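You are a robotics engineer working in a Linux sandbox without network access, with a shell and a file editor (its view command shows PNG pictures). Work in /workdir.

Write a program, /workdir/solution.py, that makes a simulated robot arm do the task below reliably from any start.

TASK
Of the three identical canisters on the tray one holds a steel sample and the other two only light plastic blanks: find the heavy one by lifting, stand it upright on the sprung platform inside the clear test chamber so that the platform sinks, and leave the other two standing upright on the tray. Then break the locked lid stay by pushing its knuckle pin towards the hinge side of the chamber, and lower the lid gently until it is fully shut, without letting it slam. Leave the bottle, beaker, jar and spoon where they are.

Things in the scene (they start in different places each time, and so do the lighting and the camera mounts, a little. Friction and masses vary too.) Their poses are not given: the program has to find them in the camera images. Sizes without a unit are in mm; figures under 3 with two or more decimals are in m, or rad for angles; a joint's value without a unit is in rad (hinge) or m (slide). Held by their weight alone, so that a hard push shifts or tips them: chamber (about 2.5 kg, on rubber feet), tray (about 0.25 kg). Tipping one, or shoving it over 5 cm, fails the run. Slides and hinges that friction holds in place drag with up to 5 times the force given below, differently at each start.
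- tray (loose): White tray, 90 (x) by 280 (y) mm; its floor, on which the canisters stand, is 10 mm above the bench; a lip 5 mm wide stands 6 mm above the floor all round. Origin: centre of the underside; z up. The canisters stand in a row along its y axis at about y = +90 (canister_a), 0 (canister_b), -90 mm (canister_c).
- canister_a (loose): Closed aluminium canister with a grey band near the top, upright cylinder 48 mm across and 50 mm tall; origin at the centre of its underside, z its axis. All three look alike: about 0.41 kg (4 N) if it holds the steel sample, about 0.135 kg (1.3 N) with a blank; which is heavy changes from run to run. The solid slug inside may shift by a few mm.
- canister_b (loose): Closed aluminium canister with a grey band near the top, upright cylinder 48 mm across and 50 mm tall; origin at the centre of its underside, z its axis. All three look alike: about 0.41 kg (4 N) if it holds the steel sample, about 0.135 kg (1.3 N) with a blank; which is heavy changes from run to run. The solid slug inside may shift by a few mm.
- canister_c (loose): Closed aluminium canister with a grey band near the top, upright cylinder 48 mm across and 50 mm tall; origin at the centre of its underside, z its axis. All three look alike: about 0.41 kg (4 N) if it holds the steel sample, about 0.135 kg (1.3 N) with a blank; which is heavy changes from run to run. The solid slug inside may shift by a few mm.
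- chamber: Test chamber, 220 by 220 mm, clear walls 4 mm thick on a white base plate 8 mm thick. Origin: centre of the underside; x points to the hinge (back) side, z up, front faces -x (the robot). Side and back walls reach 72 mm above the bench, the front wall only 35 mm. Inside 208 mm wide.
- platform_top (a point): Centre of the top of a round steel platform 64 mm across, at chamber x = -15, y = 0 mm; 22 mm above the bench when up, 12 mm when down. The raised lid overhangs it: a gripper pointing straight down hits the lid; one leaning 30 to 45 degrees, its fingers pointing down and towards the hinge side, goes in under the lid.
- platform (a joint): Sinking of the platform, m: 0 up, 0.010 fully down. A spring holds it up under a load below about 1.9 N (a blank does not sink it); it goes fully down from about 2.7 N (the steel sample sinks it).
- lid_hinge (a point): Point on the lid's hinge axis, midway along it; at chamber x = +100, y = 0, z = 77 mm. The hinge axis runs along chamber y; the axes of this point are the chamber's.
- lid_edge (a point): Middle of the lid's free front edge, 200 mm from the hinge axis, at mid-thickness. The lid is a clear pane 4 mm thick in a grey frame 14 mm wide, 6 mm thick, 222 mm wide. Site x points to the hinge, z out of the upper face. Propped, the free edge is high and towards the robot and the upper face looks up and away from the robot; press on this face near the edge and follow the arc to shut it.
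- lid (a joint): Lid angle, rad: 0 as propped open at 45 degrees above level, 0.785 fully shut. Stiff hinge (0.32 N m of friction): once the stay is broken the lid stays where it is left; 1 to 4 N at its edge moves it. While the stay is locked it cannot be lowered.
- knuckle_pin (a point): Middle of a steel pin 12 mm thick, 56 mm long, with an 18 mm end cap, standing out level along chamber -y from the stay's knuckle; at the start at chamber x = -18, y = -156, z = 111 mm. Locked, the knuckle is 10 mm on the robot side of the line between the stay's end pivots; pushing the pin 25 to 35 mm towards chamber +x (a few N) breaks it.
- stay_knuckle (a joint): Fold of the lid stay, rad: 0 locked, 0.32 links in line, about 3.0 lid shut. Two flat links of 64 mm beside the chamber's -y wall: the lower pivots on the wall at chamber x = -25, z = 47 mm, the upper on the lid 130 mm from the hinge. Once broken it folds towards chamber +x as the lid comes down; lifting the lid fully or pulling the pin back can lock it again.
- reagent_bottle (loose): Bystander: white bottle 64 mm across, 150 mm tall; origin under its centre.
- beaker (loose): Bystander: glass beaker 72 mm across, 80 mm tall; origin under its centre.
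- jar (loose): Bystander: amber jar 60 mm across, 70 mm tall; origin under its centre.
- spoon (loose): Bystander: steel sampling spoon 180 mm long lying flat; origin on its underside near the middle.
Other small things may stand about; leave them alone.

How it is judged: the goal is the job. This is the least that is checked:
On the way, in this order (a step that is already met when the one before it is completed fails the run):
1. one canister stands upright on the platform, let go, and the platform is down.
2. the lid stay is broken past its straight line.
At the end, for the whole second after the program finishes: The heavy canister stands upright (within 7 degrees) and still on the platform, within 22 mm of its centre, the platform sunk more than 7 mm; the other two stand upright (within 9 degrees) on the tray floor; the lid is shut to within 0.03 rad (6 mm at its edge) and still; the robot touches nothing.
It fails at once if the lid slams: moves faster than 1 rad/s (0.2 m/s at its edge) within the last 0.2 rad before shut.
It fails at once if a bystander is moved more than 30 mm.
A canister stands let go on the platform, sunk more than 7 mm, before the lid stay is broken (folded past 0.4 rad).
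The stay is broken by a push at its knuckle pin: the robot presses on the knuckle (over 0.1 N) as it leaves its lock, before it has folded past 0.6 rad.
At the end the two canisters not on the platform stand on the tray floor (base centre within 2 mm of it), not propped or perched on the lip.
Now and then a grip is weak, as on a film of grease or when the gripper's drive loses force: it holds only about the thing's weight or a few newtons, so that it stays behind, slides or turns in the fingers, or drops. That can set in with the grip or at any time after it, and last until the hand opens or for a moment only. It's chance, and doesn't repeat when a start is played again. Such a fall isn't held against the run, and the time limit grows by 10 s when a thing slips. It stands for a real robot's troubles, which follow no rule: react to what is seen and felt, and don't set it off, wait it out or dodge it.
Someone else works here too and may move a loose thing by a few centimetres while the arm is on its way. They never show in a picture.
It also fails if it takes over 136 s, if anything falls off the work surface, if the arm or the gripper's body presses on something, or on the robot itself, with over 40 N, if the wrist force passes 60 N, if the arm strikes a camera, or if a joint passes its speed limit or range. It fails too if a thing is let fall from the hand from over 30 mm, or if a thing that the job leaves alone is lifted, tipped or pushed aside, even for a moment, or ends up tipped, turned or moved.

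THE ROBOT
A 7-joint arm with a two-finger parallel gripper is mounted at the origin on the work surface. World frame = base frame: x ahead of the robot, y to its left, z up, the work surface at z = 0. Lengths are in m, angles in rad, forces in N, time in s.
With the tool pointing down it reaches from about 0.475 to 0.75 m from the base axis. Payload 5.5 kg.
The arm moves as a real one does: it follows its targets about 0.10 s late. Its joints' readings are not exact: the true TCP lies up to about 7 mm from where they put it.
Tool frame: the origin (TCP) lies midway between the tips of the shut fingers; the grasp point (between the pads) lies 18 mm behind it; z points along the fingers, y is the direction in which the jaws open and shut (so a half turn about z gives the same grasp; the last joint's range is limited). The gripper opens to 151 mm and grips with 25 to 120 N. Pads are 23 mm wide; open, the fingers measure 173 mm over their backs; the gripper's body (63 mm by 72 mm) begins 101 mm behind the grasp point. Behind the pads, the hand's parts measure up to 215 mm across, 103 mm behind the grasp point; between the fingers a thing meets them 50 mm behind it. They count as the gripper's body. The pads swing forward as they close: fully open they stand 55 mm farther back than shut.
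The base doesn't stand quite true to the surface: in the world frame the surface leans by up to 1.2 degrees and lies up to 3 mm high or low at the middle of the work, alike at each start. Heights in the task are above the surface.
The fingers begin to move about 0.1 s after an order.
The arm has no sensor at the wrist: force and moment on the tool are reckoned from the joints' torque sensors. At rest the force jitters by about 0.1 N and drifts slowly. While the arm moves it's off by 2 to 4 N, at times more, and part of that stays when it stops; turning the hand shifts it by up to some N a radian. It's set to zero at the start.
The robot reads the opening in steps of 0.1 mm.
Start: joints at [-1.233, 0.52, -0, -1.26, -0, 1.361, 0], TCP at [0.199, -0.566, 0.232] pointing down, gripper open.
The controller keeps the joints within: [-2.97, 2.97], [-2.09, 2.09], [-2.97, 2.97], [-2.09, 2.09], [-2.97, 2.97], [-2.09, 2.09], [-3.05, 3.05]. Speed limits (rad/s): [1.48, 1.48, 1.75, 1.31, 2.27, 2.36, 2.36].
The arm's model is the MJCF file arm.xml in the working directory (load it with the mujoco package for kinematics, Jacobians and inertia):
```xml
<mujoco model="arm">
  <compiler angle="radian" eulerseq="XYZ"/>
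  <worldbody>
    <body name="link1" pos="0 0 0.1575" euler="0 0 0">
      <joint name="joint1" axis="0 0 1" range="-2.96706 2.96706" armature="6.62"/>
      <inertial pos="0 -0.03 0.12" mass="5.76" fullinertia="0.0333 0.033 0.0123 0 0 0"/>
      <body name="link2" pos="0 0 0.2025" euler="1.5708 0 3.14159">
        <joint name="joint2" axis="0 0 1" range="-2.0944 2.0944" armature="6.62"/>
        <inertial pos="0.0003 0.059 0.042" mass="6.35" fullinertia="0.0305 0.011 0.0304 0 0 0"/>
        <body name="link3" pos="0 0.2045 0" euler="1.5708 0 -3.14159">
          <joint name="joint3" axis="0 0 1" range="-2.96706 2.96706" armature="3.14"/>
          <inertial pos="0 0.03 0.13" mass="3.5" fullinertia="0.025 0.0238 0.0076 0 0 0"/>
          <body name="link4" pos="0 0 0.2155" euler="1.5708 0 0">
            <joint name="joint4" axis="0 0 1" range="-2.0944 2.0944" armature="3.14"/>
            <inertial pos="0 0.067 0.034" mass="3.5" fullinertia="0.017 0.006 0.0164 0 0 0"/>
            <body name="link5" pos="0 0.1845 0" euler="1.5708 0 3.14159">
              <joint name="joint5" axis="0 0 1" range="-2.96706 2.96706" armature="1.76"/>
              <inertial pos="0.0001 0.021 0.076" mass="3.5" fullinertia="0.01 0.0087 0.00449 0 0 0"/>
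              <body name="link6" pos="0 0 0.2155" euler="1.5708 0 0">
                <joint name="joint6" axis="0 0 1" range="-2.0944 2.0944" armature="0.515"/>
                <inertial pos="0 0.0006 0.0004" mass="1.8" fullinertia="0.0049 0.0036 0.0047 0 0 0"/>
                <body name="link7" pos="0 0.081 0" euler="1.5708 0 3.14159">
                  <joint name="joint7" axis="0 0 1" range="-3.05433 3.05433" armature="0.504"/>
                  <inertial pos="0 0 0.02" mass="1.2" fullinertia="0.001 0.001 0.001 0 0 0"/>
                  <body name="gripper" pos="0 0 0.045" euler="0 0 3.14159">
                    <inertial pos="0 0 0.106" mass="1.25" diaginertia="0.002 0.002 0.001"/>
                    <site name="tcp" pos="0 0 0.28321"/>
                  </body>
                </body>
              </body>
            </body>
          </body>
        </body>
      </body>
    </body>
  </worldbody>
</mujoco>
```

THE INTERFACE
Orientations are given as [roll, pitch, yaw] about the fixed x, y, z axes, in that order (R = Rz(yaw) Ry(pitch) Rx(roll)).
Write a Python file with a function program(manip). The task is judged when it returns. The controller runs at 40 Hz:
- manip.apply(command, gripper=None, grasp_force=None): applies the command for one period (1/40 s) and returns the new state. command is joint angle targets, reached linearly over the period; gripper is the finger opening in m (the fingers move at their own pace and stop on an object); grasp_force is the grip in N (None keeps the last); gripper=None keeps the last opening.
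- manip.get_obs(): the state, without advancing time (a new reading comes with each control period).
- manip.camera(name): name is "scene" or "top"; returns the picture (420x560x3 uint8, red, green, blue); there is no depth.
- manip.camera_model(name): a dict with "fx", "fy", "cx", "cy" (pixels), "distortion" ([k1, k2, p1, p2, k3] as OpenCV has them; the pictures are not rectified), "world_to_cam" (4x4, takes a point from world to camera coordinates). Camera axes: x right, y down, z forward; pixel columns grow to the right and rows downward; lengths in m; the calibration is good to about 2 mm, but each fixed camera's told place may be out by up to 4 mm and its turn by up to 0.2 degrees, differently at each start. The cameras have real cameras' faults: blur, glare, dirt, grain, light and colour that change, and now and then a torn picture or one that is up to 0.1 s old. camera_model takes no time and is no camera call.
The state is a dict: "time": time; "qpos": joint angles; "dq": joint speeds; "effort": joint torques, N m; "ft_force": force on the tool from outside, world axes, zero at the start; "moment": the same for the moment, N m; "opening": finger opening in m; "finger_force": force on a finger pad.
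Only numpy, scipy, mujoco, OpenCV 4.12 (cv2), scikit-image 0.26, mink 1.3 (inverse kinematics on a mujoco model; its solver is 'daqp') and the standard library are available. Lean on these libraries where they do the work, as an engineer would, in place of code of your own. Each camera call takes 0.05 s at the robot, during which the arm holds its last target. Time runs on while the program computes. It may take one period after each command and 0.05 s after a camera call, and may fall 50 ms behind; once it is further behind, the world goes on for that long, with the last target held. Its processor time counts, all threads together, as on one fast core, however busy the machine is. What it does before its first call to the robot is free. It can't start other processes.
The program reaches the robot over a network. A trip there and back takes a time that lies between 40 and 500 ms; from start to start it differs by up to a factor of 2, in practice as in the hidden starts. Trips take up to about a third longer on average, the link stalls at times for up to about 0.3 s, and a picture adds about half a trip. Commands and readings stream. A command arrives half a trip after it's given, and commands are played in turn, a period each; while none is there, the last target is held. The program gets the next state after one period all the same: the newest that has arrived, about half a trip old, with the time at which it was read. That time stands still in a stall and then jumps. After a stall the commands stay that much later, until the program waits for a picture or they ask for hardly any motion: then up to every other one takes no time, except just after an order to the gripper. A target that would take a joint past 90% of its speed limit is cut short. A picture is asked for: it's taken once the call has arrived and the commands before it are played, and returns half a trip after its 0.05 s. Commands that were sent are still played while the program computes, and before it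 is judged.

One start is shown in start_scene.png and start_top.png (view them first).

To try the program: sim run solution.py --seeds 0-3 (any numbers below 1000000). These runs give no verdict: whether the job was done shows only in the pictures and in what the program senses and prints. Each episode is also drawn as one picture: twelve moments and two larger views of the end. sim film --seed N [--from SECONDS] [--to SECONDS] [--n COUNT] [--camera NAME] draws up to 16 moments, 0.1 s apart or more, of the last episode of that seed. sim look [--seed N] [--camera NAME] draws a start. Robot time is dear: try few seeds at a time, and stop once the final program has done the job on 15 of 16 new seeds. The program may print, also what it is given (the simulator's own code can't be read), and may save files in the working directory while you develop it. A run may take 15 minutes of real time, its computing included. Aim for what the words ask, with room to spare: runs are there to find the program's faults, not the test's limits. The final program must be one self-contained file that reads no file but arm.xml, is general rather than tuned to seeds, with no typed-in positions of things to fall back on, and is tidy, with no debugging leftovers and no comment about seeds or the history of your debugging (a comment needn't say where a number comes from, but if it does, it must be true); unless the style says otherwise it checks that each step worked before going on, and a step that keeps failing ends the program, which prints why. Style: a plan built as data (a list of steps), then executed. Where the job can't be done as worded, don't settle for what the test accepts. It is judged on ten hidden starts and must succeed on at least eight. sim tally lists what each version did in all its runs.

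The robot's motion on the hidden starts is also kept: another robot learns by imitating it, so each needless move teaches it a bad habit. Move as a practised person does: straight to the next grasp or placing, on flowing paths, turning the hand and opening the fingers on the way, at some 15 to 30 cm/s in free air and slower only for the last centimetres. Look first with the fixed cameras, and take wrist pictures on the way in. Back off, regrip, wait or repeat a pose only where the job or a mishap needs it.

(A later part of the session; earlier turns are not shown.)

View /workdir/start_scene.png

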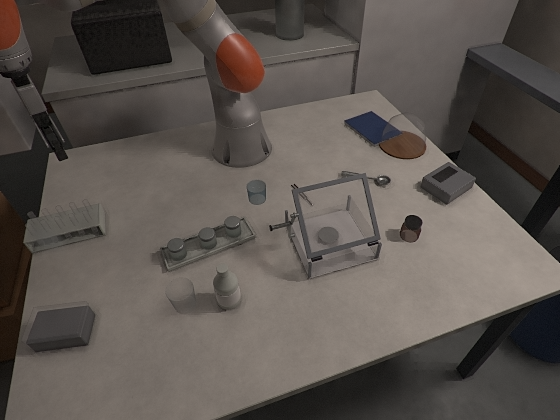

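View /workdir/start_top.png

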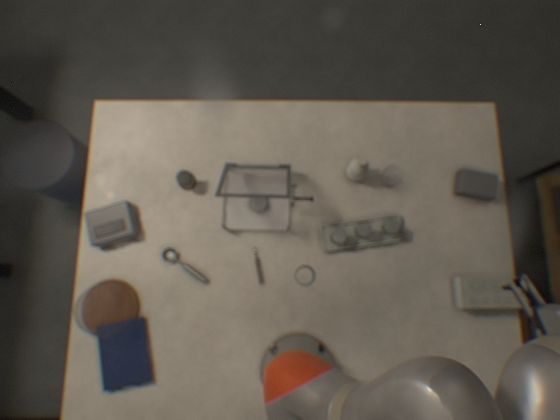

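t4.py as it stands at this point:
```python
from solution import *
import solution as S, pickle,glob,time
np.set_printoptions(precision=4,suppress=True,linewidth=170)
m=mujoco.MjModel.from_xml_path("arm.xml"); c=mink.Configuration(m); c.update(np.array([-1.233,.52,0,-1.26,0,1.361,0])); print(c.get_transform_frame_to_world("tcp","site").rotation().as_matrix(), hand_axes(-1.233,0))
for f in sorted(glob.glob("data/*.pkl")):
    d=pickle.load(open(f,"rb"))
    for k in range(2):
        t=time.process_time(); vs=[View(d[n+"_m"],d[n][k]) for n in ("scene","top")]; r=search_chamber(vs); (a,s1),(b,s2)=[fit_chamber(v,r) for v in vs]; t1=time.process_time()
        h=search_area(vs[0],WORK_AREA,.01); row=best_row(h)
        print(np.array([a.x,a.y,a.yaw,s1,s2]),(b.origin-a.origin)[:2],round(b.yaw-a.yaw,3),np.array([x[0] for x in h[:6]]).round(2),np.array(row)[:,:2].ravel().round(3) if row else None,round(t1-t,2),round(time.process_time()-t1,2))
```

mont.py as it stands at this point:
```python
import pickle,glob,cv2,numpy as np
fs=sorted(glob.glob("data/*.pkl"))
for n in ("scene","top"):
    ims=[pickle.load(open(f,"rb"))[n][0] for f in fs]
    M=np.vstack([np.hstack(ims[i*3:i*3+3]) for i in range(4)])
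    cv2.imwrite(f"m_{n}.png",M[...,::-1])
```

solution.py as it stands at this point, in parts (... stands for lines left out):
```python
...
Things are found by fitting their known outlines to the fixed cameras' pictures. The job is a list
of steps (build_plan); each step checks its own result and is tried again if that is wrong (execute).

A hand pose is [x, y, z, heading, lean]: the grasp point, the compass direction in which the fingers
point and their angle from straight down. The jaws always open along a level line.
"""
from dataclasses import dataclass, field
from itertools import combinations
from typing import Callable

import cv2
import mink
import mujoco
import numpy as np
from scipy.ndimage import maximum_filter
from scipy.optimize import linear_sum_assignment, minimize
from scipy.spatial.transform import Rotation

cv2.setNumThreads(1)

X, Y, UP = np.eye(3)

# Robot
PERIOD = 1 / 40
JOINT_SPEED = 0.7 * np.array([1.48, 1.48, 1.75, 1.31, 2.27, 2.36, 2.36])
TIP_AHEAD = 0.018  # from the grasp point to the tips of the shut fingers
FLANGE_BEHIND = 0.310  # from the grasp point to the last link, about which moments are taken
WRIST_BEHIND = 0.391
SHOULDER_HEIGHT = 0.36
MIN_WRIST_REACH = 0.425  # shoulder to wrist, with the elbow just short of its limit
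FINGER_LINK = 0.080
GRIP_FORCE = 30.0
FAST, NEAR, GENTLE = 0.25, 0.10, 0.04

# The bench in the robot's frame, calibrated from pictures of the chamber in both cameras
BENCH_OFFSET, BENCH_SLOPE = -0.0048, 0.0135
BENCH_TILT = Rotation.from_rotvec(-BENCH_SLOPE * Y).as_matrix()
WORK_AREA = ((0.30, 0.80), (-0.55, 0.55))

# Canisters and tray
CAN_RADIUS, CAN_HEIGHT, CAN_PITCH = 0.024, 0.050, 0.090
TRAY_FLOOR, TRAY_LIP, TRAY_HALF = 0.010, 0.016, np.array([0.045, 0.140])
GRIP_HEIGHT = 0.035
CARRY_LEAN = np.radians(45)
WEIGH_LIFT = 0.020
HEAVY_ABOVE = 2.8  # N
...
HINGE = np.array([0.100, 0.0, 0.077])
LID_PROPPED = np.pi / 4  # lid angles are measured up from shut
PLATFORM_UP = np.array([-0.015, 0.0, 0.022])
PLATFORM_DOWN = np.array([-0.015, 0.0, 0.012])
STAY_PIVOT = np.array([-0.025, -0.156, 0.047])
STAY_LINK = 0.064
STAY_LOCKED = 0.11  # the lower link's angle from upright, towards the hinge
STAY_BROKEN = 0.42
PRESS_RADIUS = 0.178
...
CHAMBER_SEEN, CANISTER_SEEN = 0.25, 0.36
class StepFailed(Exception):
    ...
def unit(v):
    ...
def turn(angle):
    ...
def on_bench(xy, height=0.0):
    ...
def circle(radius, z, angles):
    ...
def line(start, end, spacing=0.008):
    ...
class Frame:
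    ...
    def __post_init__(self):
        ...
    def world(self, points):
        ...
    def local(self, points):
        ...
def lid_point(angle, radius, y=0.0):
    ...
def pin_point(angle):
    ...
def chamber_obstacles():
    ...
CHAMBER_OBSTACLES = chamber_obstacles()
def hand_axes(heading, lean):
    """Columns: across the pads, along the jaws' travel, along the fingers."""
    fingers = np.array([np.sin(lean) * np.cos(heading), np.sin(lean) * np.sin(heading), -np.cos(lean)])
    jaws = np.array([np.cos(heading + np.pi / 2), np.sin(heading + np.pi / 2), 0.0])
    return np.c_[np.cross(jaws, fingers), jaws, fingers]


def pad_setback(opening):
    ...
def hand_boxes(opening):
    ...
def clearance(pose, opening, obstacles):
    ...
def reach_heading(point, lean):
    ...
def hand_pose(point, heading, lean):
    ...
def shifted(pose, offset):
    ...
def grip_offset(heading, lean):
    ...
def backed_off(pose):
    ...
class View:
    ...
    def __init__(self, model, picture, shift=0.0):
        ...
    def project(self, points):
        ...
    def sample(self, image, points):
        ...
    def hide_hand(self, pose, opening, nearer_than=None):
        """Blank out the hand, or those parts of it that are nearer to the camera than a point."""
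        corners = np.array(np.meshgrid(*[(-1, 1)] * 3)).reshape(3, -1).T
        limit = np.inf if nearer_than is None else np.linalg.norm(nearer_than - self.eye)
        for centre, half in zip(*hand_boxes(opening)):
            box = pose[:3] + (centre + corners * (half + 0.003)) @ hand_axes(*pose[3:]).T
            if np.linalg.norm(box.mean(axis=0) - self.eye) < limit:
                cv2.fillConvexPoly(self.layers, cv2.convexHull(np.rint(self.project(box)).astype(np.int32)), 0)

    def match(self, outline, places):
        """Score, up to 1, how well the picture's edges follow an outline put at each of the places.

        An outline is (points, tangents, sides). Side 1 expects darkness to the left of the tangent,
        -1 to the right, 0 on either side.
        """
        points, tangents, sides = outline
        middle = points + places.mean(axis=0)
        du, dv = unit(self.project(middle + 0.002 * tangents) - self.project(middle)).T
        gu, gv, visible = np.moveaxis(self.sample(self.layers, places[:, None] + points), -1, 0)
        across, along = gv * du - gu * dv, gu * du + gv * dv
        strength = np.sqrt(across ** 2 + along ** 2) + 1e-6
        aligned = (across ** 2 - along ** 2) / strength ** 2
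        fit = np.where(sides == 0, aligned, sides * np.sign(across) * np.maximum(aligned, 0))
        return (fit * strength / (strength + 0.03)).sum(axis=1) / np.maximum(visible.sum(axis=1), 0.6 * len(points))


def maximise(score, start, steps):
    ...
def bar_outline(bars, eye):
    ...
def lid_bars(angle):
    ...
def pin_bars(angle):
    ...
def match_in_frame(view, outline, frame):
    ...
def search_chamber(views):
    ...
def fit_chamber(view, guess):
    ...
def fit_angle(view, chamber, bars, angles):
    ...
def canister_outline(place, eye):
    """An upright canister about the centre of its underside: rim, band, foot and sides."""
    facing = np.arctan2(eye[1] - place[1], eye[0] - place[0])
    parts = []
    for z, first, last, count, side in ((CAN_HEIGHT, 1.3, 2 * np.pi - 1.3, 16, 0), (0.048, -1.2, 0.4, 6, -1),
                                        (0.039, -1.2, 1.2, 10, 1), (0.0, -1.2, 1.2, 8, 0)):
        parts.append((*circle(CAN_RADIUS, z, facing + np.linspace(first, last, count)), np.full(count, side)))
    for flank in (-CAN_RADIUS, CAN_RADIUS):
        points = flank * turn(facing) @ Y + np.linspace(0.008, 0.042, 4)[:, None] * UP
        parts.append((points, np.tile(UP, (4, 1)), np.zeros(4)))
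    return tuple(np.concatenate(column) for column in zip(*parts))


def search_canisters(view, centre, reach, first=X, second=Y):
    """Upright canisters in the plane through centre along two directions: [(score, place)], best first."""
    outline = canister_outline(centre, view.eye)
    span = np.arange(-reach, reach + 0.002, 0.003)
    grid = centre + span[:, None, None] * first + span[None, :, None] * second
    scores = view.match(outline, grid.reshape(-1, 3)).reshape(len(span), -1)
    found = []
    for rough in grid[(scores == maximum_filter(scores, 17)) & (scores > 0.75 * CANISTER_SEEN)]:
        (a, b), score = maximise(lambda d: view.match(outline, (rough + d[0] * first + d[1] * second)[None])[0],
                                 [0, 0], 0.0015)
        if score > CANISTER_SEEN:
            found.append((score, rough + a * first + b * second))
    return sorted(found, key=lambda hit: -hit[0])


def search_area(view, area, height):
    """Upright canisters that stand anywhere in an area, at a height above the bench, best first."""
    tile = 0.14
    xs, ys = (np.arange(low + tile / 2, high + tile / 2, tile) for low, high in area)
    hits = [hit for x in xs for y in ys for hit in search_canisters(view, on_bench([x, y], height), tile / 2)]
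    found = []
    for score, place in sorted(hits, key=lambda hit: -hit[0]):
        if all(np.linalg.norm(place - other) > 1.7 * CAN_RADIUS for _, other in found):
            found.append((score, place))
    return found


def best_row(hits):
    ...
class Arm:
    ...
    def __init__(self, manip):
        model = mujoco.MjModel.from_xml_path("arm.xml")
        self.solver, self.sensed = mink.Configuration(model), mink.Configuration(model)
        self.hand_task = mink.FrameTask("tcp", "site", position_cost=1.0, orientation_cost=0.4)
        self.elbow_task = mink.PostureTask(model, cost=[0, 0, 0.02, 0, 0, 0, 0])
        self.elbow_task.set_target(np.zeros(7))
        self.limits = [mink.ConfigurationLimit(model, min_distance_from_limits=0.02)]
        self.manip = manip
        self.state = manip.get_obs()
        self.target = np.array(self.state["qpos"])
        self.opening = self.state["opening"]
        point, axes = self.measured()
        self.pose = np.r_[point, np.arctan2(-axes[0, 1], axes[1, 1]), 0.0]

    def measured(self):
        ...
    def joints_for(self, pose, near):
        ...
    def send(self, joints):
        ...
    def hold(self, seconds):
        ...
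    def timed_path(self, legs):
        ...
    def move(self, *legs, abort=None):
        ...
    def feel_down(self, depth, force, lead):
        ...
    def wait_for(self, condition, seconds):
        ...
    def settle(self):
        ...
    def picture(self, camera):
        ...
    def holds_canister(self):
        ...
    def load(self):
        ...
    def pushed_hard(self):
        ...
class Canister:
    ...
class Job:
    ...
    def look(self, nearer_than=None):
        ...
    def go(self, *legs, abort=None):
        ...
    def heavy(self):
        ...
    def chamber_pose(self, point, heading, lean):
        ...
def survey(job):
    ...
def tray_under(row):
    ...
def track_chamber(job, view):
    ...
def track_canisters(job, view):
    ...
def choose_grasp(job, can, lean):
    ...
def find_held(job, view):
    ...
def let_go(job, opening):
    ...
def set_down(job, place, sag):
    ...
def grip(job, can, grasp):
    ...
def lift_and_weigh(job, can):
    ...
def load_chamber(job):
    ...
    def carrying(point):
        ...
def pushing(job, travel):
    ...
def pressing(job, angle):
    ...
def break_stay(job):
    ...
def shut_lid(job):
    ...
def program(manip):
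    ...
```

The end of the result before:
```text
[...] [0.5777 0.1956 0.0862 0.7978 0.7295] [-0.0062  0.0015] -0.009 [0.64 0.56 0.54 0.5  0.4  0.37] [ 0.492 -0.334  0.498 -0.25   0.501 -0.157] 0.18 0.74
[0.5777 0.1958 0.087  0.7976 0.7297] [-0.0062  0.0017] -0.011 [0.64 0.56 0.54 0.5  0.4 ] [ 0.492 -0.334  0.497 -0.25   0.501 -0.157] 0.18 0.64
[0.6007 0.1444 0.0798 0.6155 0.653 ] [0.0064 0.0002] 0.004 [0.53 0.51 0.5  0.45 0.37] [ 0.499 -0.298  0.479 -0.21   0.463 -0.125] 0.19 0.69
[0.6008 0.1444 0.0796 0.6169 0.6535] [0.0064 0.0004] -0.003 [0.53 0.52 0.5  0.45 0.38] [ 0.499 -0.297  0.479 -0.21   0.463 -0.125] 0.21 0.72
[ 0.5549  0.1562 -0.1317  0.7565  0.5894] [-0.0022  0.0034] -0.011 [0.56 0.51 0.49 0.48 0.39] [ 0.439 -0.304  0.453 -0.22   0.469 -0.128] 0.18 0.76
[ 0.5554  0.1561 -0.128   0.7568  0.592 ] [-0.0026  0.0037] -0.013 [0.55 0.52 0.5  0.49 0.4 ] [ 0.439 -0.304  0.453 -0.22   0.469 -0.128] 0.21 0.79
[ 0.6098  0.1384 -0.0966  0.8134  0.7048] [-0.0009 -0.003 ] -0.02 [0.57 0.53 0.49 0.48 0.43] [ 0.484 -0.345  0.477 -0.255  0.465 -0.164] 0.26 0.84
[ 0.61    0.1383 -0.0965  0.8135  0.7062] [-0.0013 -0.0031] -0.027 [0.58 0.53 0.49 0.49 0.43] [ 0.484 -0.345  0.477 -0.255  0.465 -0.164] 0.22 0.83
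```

```bash
cd /workdir; python - <<'E'
import re
s=open("solution.py").read()
s=s.replace("jaws = np.array([np.cos(heading + np.pi / 2), np.sin(heading + np.pi / 2), 0.0])","jaws = np.array([np.sin(heading), -np.cos(heading), 0.0])").replace("np.arctan2(-axes[0, 1], axes[1, 1])","np.arctan2(axes[0, 1], -axes[1, 1])")
open("solution.py","w").write(s)
E
cat > t5.py <<'E'
from solution import *
import solution as S, pickle,glob,time
np.set_printoptions(precision=2,suppress=True,linewidth=170)
T=[];F=[]
for f in sorted(glob.glob("data/*.pkl")):
    d=pickle.load(open(f,"rb")); v=View(d["scene_m"],d["scene"][0]); h=search_area(v,WORK_AREA,.01); row=best_row(h)
    F.append([(round(s,2),p[:2].round(2)) for s,p in h if not any(p is r for r in row)][:3]); print(F[-1])
    for p in row: T.append((v,p))
pickle.dump(T,open("T.pk","wb"))
def one(v,p,pts,tan,side):
    return [v.match((pts[i:i+1],tan[i:i+1],np.array([side])),p[None])[0] for i in range(len(pts))]
an=np.linspace(-1.4,1.4,11)
for z in list(np.arange(.054,.031,-.002))+[.02,.006,.003,0,-.003]:
    print(round(z,3),*[np.mean([one(v,p,*circle(.024,z,an+np.arctan2(*(v.eye-p)[1::-1])),sd) for v,p in T],0) for sd in (1,0)])
an=np.linspace(1.5,4.8,11)
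for r in (.021,.023,.024,.025,.027):
    print(r,*[np.mean([one(v,p,*circle(r,.05,an+np.arctan2(*(v.eye-p)[1::-1])),sd) for v,p in T],0) for sd in (1,0)])
for r in (-.026,-.024,-.022,.022,.024,.026):
    print(r,*[np.mean([one(v,p,r*turn(np.arctan2(*(v.eye-p)[1::-1]))@Y+np.linspace(0.002,.048,8)[:,None]*UP,np.tile(UP,(8,1)),sd) for v,p in T],0) for sd in (1,0)])
E
python t5.py
```

```text
[(np.float64(0.55), array([0.64, 0.41])), (np.float64(0.39), array([0.68, 0.37]))]
[(np.float64(0.46), array([0.6 , 0.39]))]
[(np.float64(0.55), array([0.57, 0.42])), (np.float64(0.41), array([0.61, 0.38]))]
[(np.float64(0.56), array([0.57, 0.42])), (np.float64(0.4), array([0.62, 0.38]))]
[(np.float64(0.57), array([0.58, 0.42])), (np.float64(0.41), array([0.41, 0.39]))]
[(np.float64(0.43), array([0.64, 0.41])), (np.float64(0.4), array([0.44, 0.38]))]
[(np.float64(0.55), array([0.64, 0.39])), (np.float64(0.41), array([0.68, 0.35]))]
[(np.float64(0.45), array([0.45, 0.37]))]
[(np.float64(0.56), array([0.57, 0.43])), (np.float64(0.4), array([0.61, 0.39])), (np.float64(0.37), array([0.56, 0.54]))]
[(np.float64(0.51), array([0.56, 0.4 ])), (np.float64(0.37), array([0.61, 0.36]))]
[(np.float64(0.51), array([0.64, 0.39])), (np.float64(0.39), array([0.68, 0.35]))]
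[(np.float64(0.53), array([0.6 , 0.42])), (np.float64(0.43), array([0.64, 0.38]))]
0.054 [-0.06 -0.33 -0.75 -0.76 -0.72 -0.72 -0.63 -0.39 -0.08 -0.06 -0.02] [ 0.08  0.24  0.75  0.76  0.71  0.69  0.59  0.25  0.23  0.01 -0.05]
0.052 [-0.03 -0.37 -0.76 -0.81 -0.79 -0.78 -0.71 -0.5  -0.23 -0.14 -0.08] [ 0.16  0.2   0.76  0.81  0.78  0.74  0.68  0.44  0.24  0.04 -0.02]
0.05 [-0.05 -0.32 -0.7  -0.83 -0.82 -0.8  -0.75 -0.53 -0.28 -0.23 -0.09] [0.3  0.14 0.7  0.83 0.82 0.8  0.75 0.52 0.2  0.14 0.06]
0.048 [-0.01 -0.27 -0.54 -0.78 -0.81 -0.78 -0.69 -0.45 -0.24 -0.26 -0.12] [0.42 0.06 0.48 0.78 0.81 0.78 0.69 0.42 0.09 0.2  0.12]
0.046 [ 0.03 -0.15 -0.28 -0.53 -0.58 -0.55 -0.43 -0.26 -0.17 -0.22 -0.16] [ 0.43 -0.04  0.24  0.5   0.6   0.56  0.35  0.09 -0.09  0.19  0.18]
0.044 [ 0.09 -0.04  0.09  0.17  0.11  0.12  0.08  0.02 -0.07 -0.17 -0.18] [ 0.35 -0.11  0.05  0.39  0.45  0.23  0.14  0.01 -0.13  0.12  0.22]
0.042 [ 0.16  0.12  0.52  0.64  0.63  0.58  0.49  0.36  0.1  -0.05 -0.19] [ 0.36  0.06  0.48  0.66  0.65  0.58  0.5   0.25 -0.05  0.05  0.25]
0.04 [ 0.25  0.45  0.76  0.81  0.8   0.76  0.72  0.57  0.3   0.1  -0.14] [0.42 0.44 0.76 0.81 0.8  0.76 0.72 0.55 0.14 0.02 0.33]
0.038 [ 0.37  0.64  0.81  0.83  0.83  0.79  0.76  0.68  0.47  0.19 -0.01] [0.49 0.62 0.81 0.83 0.83 0.79 0.76 0.67 0.42 0.08 0.34]
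0.036 [0.53 0.7  0.79 0.8  0.79 0.76 0.72 0.66 0.53 0.25 0.18] [0.6  0.69 0.79 0.8  0.79 0.75 0.71 0.65 0.5  0.17 0.35]
0.034 [0.62 0.66 0.71 0.72 0.69 0.65 0.63 0.57 0.46 0.31 0.27] [0.6  0.66 0.71 0.72 0.68 0.63 0.61 0.56 0.44 0.27 0.27]
0.032 [0.62 0.55 0.51 0.57 0.49 0.44 0.43 0.39 0.31 0.32 0.29] [0.58 0.52 0.51 0.54 0.48 0.43 0.42 0.41 0.3  0.29 0.29]
0.02 [-0.11 -0.53 -0.62 -0.63 -0.64 -0.62 -0.6  -0.63 -0.4  -0.19  0.16] [0.15 0.52 0.62 0.63 0.64 0.62 0.6  0.63 0.31 0.26 0.34]
0.006 [-0.19 -0.18  0.07  0.19  0.29  0.26  0.26  0.2   0.23  0.18  0.21] [0.25 0.28 0.42 0.53 0.45 0.49 0.47 0.49 0.46 0.51 0.44]
0.003 [-0.12 -0.01  0.29  0.41  0.51  0.51  0.44  0.37  0.33  0.3   0.27] [0.24 0.28 0.38 0.56 0.6  0.63 0.55 0.57 0.5  0.55 0.5 ]
0 [0.01 0.17 0.39 0.54 0.61 0.59 0.54 0.46 0.45 0.41 0.33] [0.21 0.29 0.44 0.58 0.68 0.69 0.57 0.57 0.57 0.54 0.52]
-0.003 [0.1  0.28 0.48 0.57 0.61 0.61 0.55 0.44 0.52 0.46 0.38] [0.15 0.24 0.41 0.56 0.66 0.59 0.54 0.44 0.51 0.49 0.51]
0.021 [ 0.01  0.28  0.56  0.65  0.66  0.67  0.65  0.6   0.44  0.04 -0.33] [ 0.1   0.47  0.62  0.67  0.67  0.69  0.66  0.6   0.43 -0.01  0.3 ]
0.023 [-0.07  0.25  0.63  0.71  0.73  0.73  0.71  0.68  0.54  0.15 -0.1 ] [ 0.04  0.42  0.61  0.72  0.73  0.74  0.72  0.69  0.53 -0.04  0.2 ]
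0.024 [-0.07  0.22  0.61  0.72  0.74  0.74  0.72  0.7   0.56  0.18 -0.02] [-0.04  0.35  0.57  0.71  0.74  0.75  0.73  0.71  0.54 -0.03  0.08]
0.025 [-0.05  0.2   0.59  0.71  0.73  0.74  0.72  0.7   0.56  0.2  -0.02] [-0.15  0.23  0.51  0.7   0.73  0.74  0.72  0.7   0.52 -0.05 -0.05]
0.027 [0.01 0.16 0.47 0.63 0.66 0.69 0.67 0.63 0.48 0.21 0.02] [-0.37 -0.06  0.39  0.62  0.66  0.69  0.67  0.63  0.45 -0.12 -0.3 ]
-0.026 [-0.1   0.02  0.02 -0.26 -0.48 -0.4  -0.21  0.03] [ 0.07 -0.03 -0.05  0.24  0.43  0.43  0.06 -0.17]
-0.024 [ 0.1   0.19  0.1  -0.44 -0.61 -0.39 -0.09  0.04] [0.13 0.14 0.15 0.36 0.57 0.52 0.41 0.03]
-0.022 [ 0.21  0.3   0.02 -0.28 -0.58 -0.12  0.16  0.17] [0.22 0.28 0.02 0.17 0.6  0.08 0.37 0.23]
0.022 [ 0.21  0.11  0.23  0.4   0.27 -0.14 -0.14 -0.02] [0.39 0.39 0.41 0.49 0.21 0.24 0.14 0.05]
0.024 [ 0.28  0.19  0.2   0.33  0.28 -0.11 -0.17 -0.07] [ 0.4   0.34  0.35  0.44  0.3   0.31  0.21 -0.03]
0.026 [ 0.32  0.24  0.22  0.24  0.2  -0.01 -0.06 -0.03] [ 0.35  0.19  0.14  0.2   0.22 -0.06 -0.07 -0.29]
```

```bash
cd /workdir; python - <<'E'
s=open("solution.py").read()
s=s.replace("""((CAN_HEIGHT, 1.3, 2 * np.pi - 1.3, 16, 0), (0.048, -1.2, 0.4, 6, -1),
                                        (0.039, -1.2, 1.2, 10, 1), (0.0, -1.2, 1.2, 8, 0))""","""((CAN_HEIGHT, 1.9, 2 * np.pi - 1.9, 12, 0), (CAN_HEIGHT, -0.95, 0.6, 7, -1),
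                                        (0.038, -1.3, 0.85, 10, 1), (0.0, -0.9, 1.4, 8, 0))""")
s=s.replace("np.linspace(0.008, 0.042, 4)","np.linspace(0.014, 0.038, 4)").replace("(strength + 0.03)","(strength + 0.05)")
s=s.replace("span = np.arange(-reach, reach + 0.002, 0.003)","span = np.arange(-reach, reach + 0.002, 0.0035)").replace("maximum_filter(scores, 17)) & (scores > 0.75 * CANISTER_SEEN)","maximum_filter(scores, 15)) & (scores > 0.85 * CANISTER_SEEN)")
s=s.replace("WORK_AREA = ((0.30, 0.80), (-0.55, 0.55))","WORK_AREA = ((0.32, 0.74), (-0.49, 0.49))")
s=s.replace("np.arange(low + tile / 2, high + tile / 2, tile) for low, high in area)","np.arange(low, high - 0.001, tile) + tile / 2 for low, high in area)")
open("solution.py","w").write(s)
E
python t4.py | awk 'NR%2==0'
cat > t6.py <<'E'
# held / hover pictures of the first experiment
from solution import *
import pickle,glob
np.set_printoptions(precision=4,suppress=True,linewidth=170); out=[]
for f in sorted(glob.glob("log/*.pkl")):
    L,pics,cm=pickle.load(open(f,"rb"))
    row=best_row(search_area(View(cm["scene"],pics[0][2]),WORK_AREA,.01))
    for tag,pose,im,_ in pics[1:7]:
        v=View(cm["scene"],im); c=row[int(tag[-1])]
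        if tag[0]=="g":
            v.hide_hand(pose,.085); h=search_canisters(v,c,.05); 
        else:
            c=c+.018*UP; v.hide_hand(pose,.048,pose[:3]); h=search_canisters(v,c,.027,unit(np.cross(UP,v.eye-c)),UP)
        print(tag,[(round(s,2),p-c) for s,p in h])
        im=im.copy(); im[v.layers[...,2]==0,2]+=40; im=cv2.resize(im,None,fx=4,fy=4,interpolation=cv2.INTER_CUBIC)
        for s,p in h:
            for u in v.project(canister_outline(p,v.eye)[0]+p): cv2.circle(im,tuple(np.round((u+.5)*4-.5).astype(int)),1,(255,0,0),-1)
        u=(v.project(c+.04*UP)*4).astype(int); out.append(im[u[1]-160:u[1]+120,u[0]-140:u[0]+140])
cv2.imwrite("a.png",np.vstack([np.hstack(out[i*6:i*6+6]) for i in range(3)])[...,::-1])
E
python t6.py
```

View /workdir/a.png

```text
 [-0.9435 -0.3314 -0.0006]
 [-0.9435 -0.3314 -0.    ]
[ 0.5837  0.1425 -0.152   0.6782  0.5133] [0.0093 0.0005] -0.002 [0.58 0.54 0.52 0.43] [ 0.498 -0.305  0.489 -0.219  0.477 -0.12 ] 0.29 0.47
[0.5828 0.1937 0.1454 0.4785 0.4645] [-0.0074  0.0071] -0.015 [0.5  0.5  0.46 0.43] [ 0.459 -0.333  0.463 -0.24   0.471 -0.159] 0.24 0.41
[ 0.5986  0.1817 -0.0684  0.5848  0.5599] [-0.0017  0.003 ] -0.002 [0.57 0.55 0.51 0.49] [ 0.429 -0.336  0.445 -0.244  0.458 -0.156] 0.26 0.36
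[ 0.6032  0.1609 -0.12    0.7217  0.5358] [ 0.0003 -0.0013] -0.01 [0.61 0.54 0.53 0.52] [ 0.471 -0.333  0.475 -0.244  0.491 -0.158] 0.19 0.37
[0.5571 0.137  0.0312 0.6939 0.5897] [-0.0005 -0.0015] -0.009 [0.61 0.55 0.53 0.51] [ 0.436 -0.331  0.449 -0.242  0.466 -0.159] 0.21 0.41
[ 0.5668  0.1453 -0.1175  0.6681  0.5777] [ 0.0047 -0.0017] -0.012 [0.64 0.5  0.5  0.37] [ 0.472 -0.31   0.478 -0.221  0.495 -0.133] 0.17 0.35
[ 0.5862  0.1929 -0.0896  0.6892  0.575 ] [-0.0009 -0.0025] 0.009 [0.63 0.57 0.55 0.53 0.39] [ 0.476 -0.301  0.455 -0.217  0.45  -0.128] 0.19 0.41
[ 0.5831  0.1467 -0.0256  0.777   0.6688] [-0.0014  0.0003] -0.013 [0.63 0.62 0.57 0.39] [ 0.492 -0.324  0.499 -0.227  0.511 -0.146] 0.22 0.35
[0.5777 0.1956 0.0878 0.7451 0.6403] [-0.0062  0.0015] -0.009 [0.62 0.57 0.55 0.54] [ 0.493 -0.335  0.498 -0.25   0.501 -0.157] 0.19 0.36
[0.601  0.1442 0.0839 0.5539 0.5619] [0.006  0.0002] -0.001 [0.58 0.53 0.5  0.42] [ 0.498 -0.3    0.479 -0.21   0.464 -0.126] 0.2 0.36
[ 0.5557  0.156  -0.1304  0.6992  0.4931] [-0.0029  0.0035] -0.014 [0.56 0.55 0.53 0.5  0.37] [ 0.439 -0.305  0.451 -0.219  0.469 -0.127] 0.18 0.36
[ 0.6101  0.1382 -0.0977  0.7648  0.6185] [-0.0013 -0.0032] -0.021 [0.63 0.58 0.51 0.5 ] [ 0.484 -0.345  0.478 -0.255  0.464 -0.165] 0.22 0.41
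go0 [(np.float64(0.53), array([-0.0005, -0.0003,  0.    ]))]
lift0 [(np.float64(0.5), array([ 0.0001, -0.0012, -0.0067]))]
go1 [(np.float64(0.58), array([ 0.0017, -0.0009,  0.    ]))]
lift1 [(np.float64(0.53), array([ 0.    ,  0.0024, -0.0131]))]
go2 [(np.float64(0.66), array([-0.0009,  0.0003,  0.    ]))]
lift2 [(np.float64(0.45), array([ 0.0001,  0.0009, -0.0071]))]
go0 [(np.float64(0.45), array([ 0.0002, -0.0008,  0.    ])), (np.float64(0.38), array([0.0273, 0.0021, 0.    ]))]
lift0 []
go1 [(np.float64(0.49), array([-0.0013, -0.0007,  0.    ]))]
lift1 [(np.float64(0.41), array([-0.    , -0.0017, -0.0135]))]
go2 [(np.float64(0.45), array([-0.0002, -0.0006,  0.    ]))]
lift2 [(np.float64(0.49), array([ 0.0002,  0.0013, -0.0139]))]
go0 [(np.float64(0.5), array([-0.0015,  0.001 ,  0.    ]))]
lift0 []
go1 [(np.float64(0.51), array([0.001 , 0.0011, 0.    ]))]
lift1 [(np.float64(0.51), array([-0.    , -0.0005,  0.0006]))]
go2 [(np.float64(0.6), array([-0.0003,  0.0002,  0.    ]))]
lift2 [(np.float64(0.56), array([-0.0001, -0.0008,  0.001 ]))]
```

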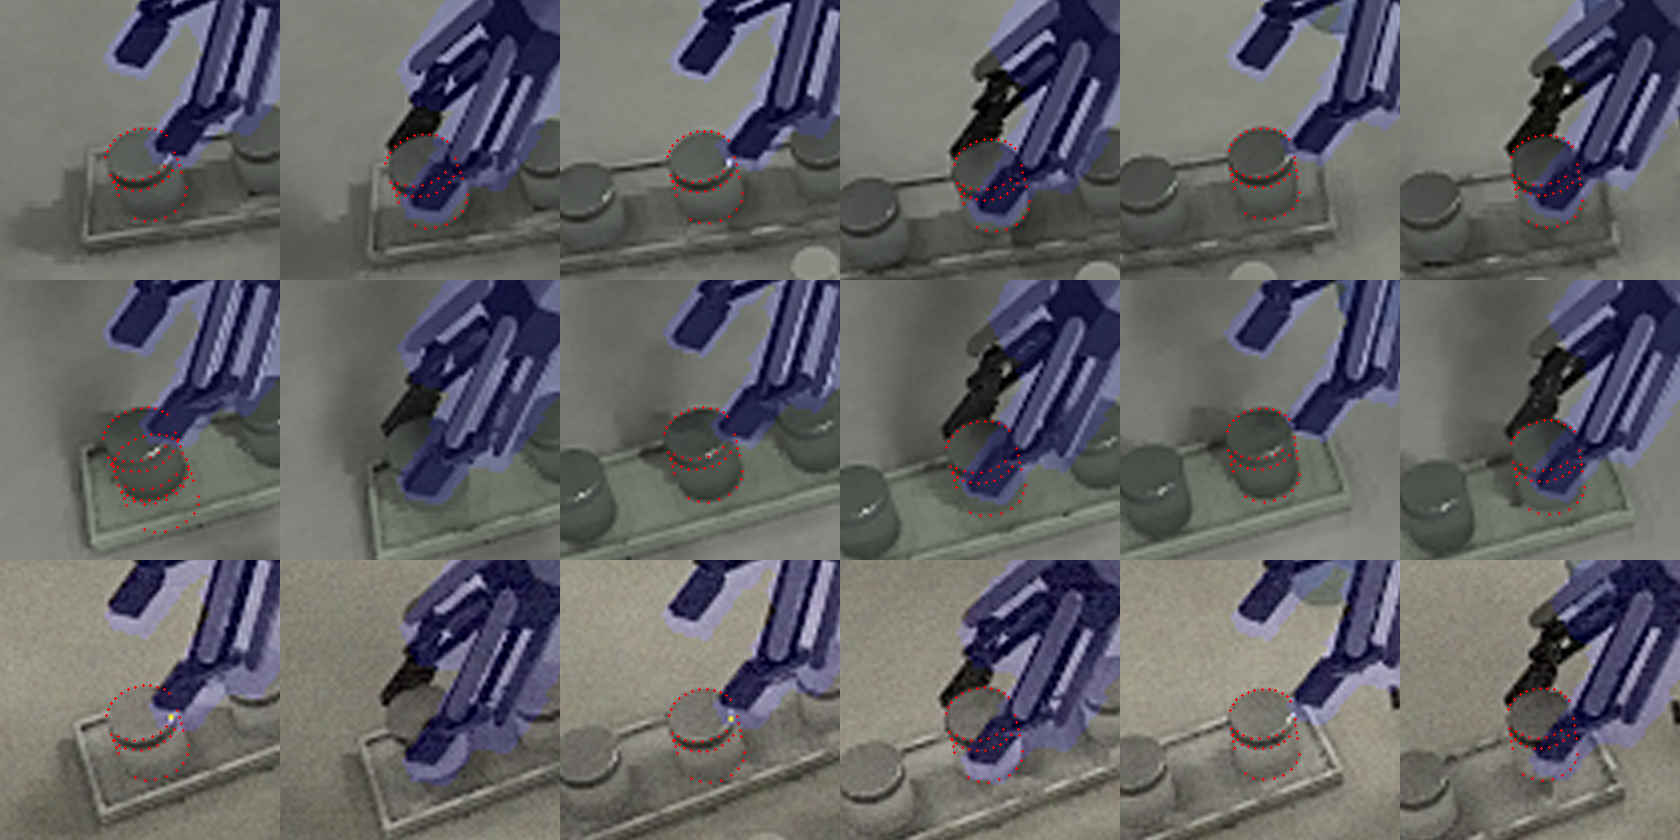

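```bash
cd /workdir; python - <<'E'
s=open("solution.py").read()
s=s.replace('''def search_area(''','''def fit_hand(view, pose, opening, guess):
    """How far from the pose, sideways, the black fingertips are seen; and the fit's score."""
    axes, corners = hand_axes(*pose[3:]), BOX_CORNERS * [0.0115, 0.0055, 0.016]
    front = np.sign((view.eye - pose[:3]) @ axes[:, 1])
    points, tangents = [], []
    for side in (front, -front) if opening > 0.06 else (front,):
        pad = pose[:3] + (corners + [0, side * (opening / 2 + 0.0055), 0.002 - pad_setback(opening)]) @ axes.T
        hull = cv2.convexHull(view.project(pad).astype(np.float32), clockwise=True, returnPoints=False).ravel()
        for i, j in zip(hull, np.roll(hull, -1)):
            if max(corners[i, 2], corners[j, 2]) > 0:
                points.append(line(pad[i], pad[j], 0.004)[1:-1])
                tangents.append(np.tile(unit(pad[j] - pad[i]), (len(points[-1]), 1)))
    outline = (np.vstack(points), np.vstack(tangents), np.ones(sum(map(len, points))))
    span = np.arange(-0.015, 0.016, 0.0025)
    grid = (guess + span[:, None, None] * X + span[None, :, None] * Y).reshape(-1, 3)
    rough = grid[view.match(outline, grid, 0.25).argmax()]
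    offset, score = maximise(lambda d: view.match(outline, np.r_[d, 0][None], 0.25)[0], rough[:2], 0.001)
    return np.r_[offset, 0], score


def search_area(''')
s=s.replace("def match(self, outline, places):","def match(self, outline, places, contrast=0.05):").replace("(strength + 0.05)","(strength + contrast)")
s=s.replace("        corners = np.array(np.meshgrid(*[(-1, 1)] * 3)).reshape(3, -1).T\n","").replace("centre + corners * (half + 0.003)","centre + BOX_CORNERS * (half + 0.002)")
s=s.replace("X, Y, UP = np.eye(3)\n","X, Y, UP = np.eye(3)\nBOX_CORNERS = np.array(list(product((-1, 1), repeat=3)))\n").replace("import combinations","import combinations, product")
open("solution.py","w").write(s)
s=open("t6.py").read()
s=s.replace('''        if tag[0]=="g":''','''        e,sc=fit_hand(v,pose,.085 if tag[0]=="g" else .047,np.zeros(3)); pose=pose+np.r_[e,0,0]; print(e,round(sc,2),end=" ")
        if tag[0]=="g":''').replace("c=c+.018*UP;","c=pose[:3]-.036*UP;")
open("t6.py","w").write(s)
E
python t6.py
```

View /workdir/a.png

```text
[-0.0021  0.0002  0.    ] 0.66 go0 [(np.float64(0.52), array([-0.0003, -0.0006,  0.    ]))]
[-0.0019  0.0006  0.    ] 0.59 lift0 [(np.float64(0.51), array([ 0.0002, -0.002 , -0.0098]))]
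[-0.0013  0.0011  0.    ] 0.67 go1 [(np.float64(0.56), array([ 0.0014, -0.0002,  0.    ]))]
[-0.0019  0.0007  0.    ] 0.6 lift1 [(np.float64(0.52), array([ 0.    ,  0.0007, -0.0102]))]
[-0.0001  0.0014  0.    ] 0.68 go2 [(np.float64(0.65), array([-0.001 ,  0.0004,  0.    ]))]
[-0.0014  0.0017  0.    ] 0.57 lift2 [(np.float64(0.53), array([-0.    , -0.0001, -0.0109]))]
[ 0.0003 -0.0026  0.    ] 0.57 go0 [(np.float64(0.45), array([ 0.0002, -0.0007,  0.    ])), (np.float64(0.38), array([0.0273, 0.0021, 0.    ]))]
[-0.0002 -0.0024  0.    ] 0.5 lift0 []
[ 0.0014 -0.0015  0.    ] 0.53 go1 [(np.float64(0.49), array([-0.0013, -0.0007,  0.    ]))]
[ 0.0004 -0.0015  0.    ] 0.5 lift1 [(np.float64(0.44), array([ 0.    ,  0.001 , -0.0136]))]
[ 0.0019 -0.001   0.    ] 0.61 go2 [(np.float64(0.45), array([-0.0002, -0.0006,  0.    ]))]
[ 0.0006 -0.0013  0.    ] 0.52 lift2 [(np.float64(0.49), array([ 0.0001,  0.0009, -0.0133]))]
[-0.0106 -0.0029  0.    ] 0.66 go0 [(np.float64(0.51), array([-0.0013,  0.001 ,  0.    ]))]
[-0.0108 -0.0031  0.    ] 0.59 lift0 [(np.float64(0.53), array([-0.0003,  0.0028, -0.0118]))]
[-0.0095 -0.0018  0.    ] 0.65 go1 [(np.float64(0.53), array([0.0011, 0.001 , 0.    ]))]
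[-0.0092 -0.0019  0.    ] 0.58 lift1 [(np.float64(0.56), array([ 0.    ,  0.0015, -0.0096]))]
[-0.009   0.0007  0.    ] 0.65 go2 [(np.float64(0.6), array([-0.0001,  0.0004,  0.    ]))]
[-0.0095 -0.0003  0.    ] 0.57 lift2 [(np.float64(0.5), array([-0.0001, -0.0007, -0.0146]))]
```

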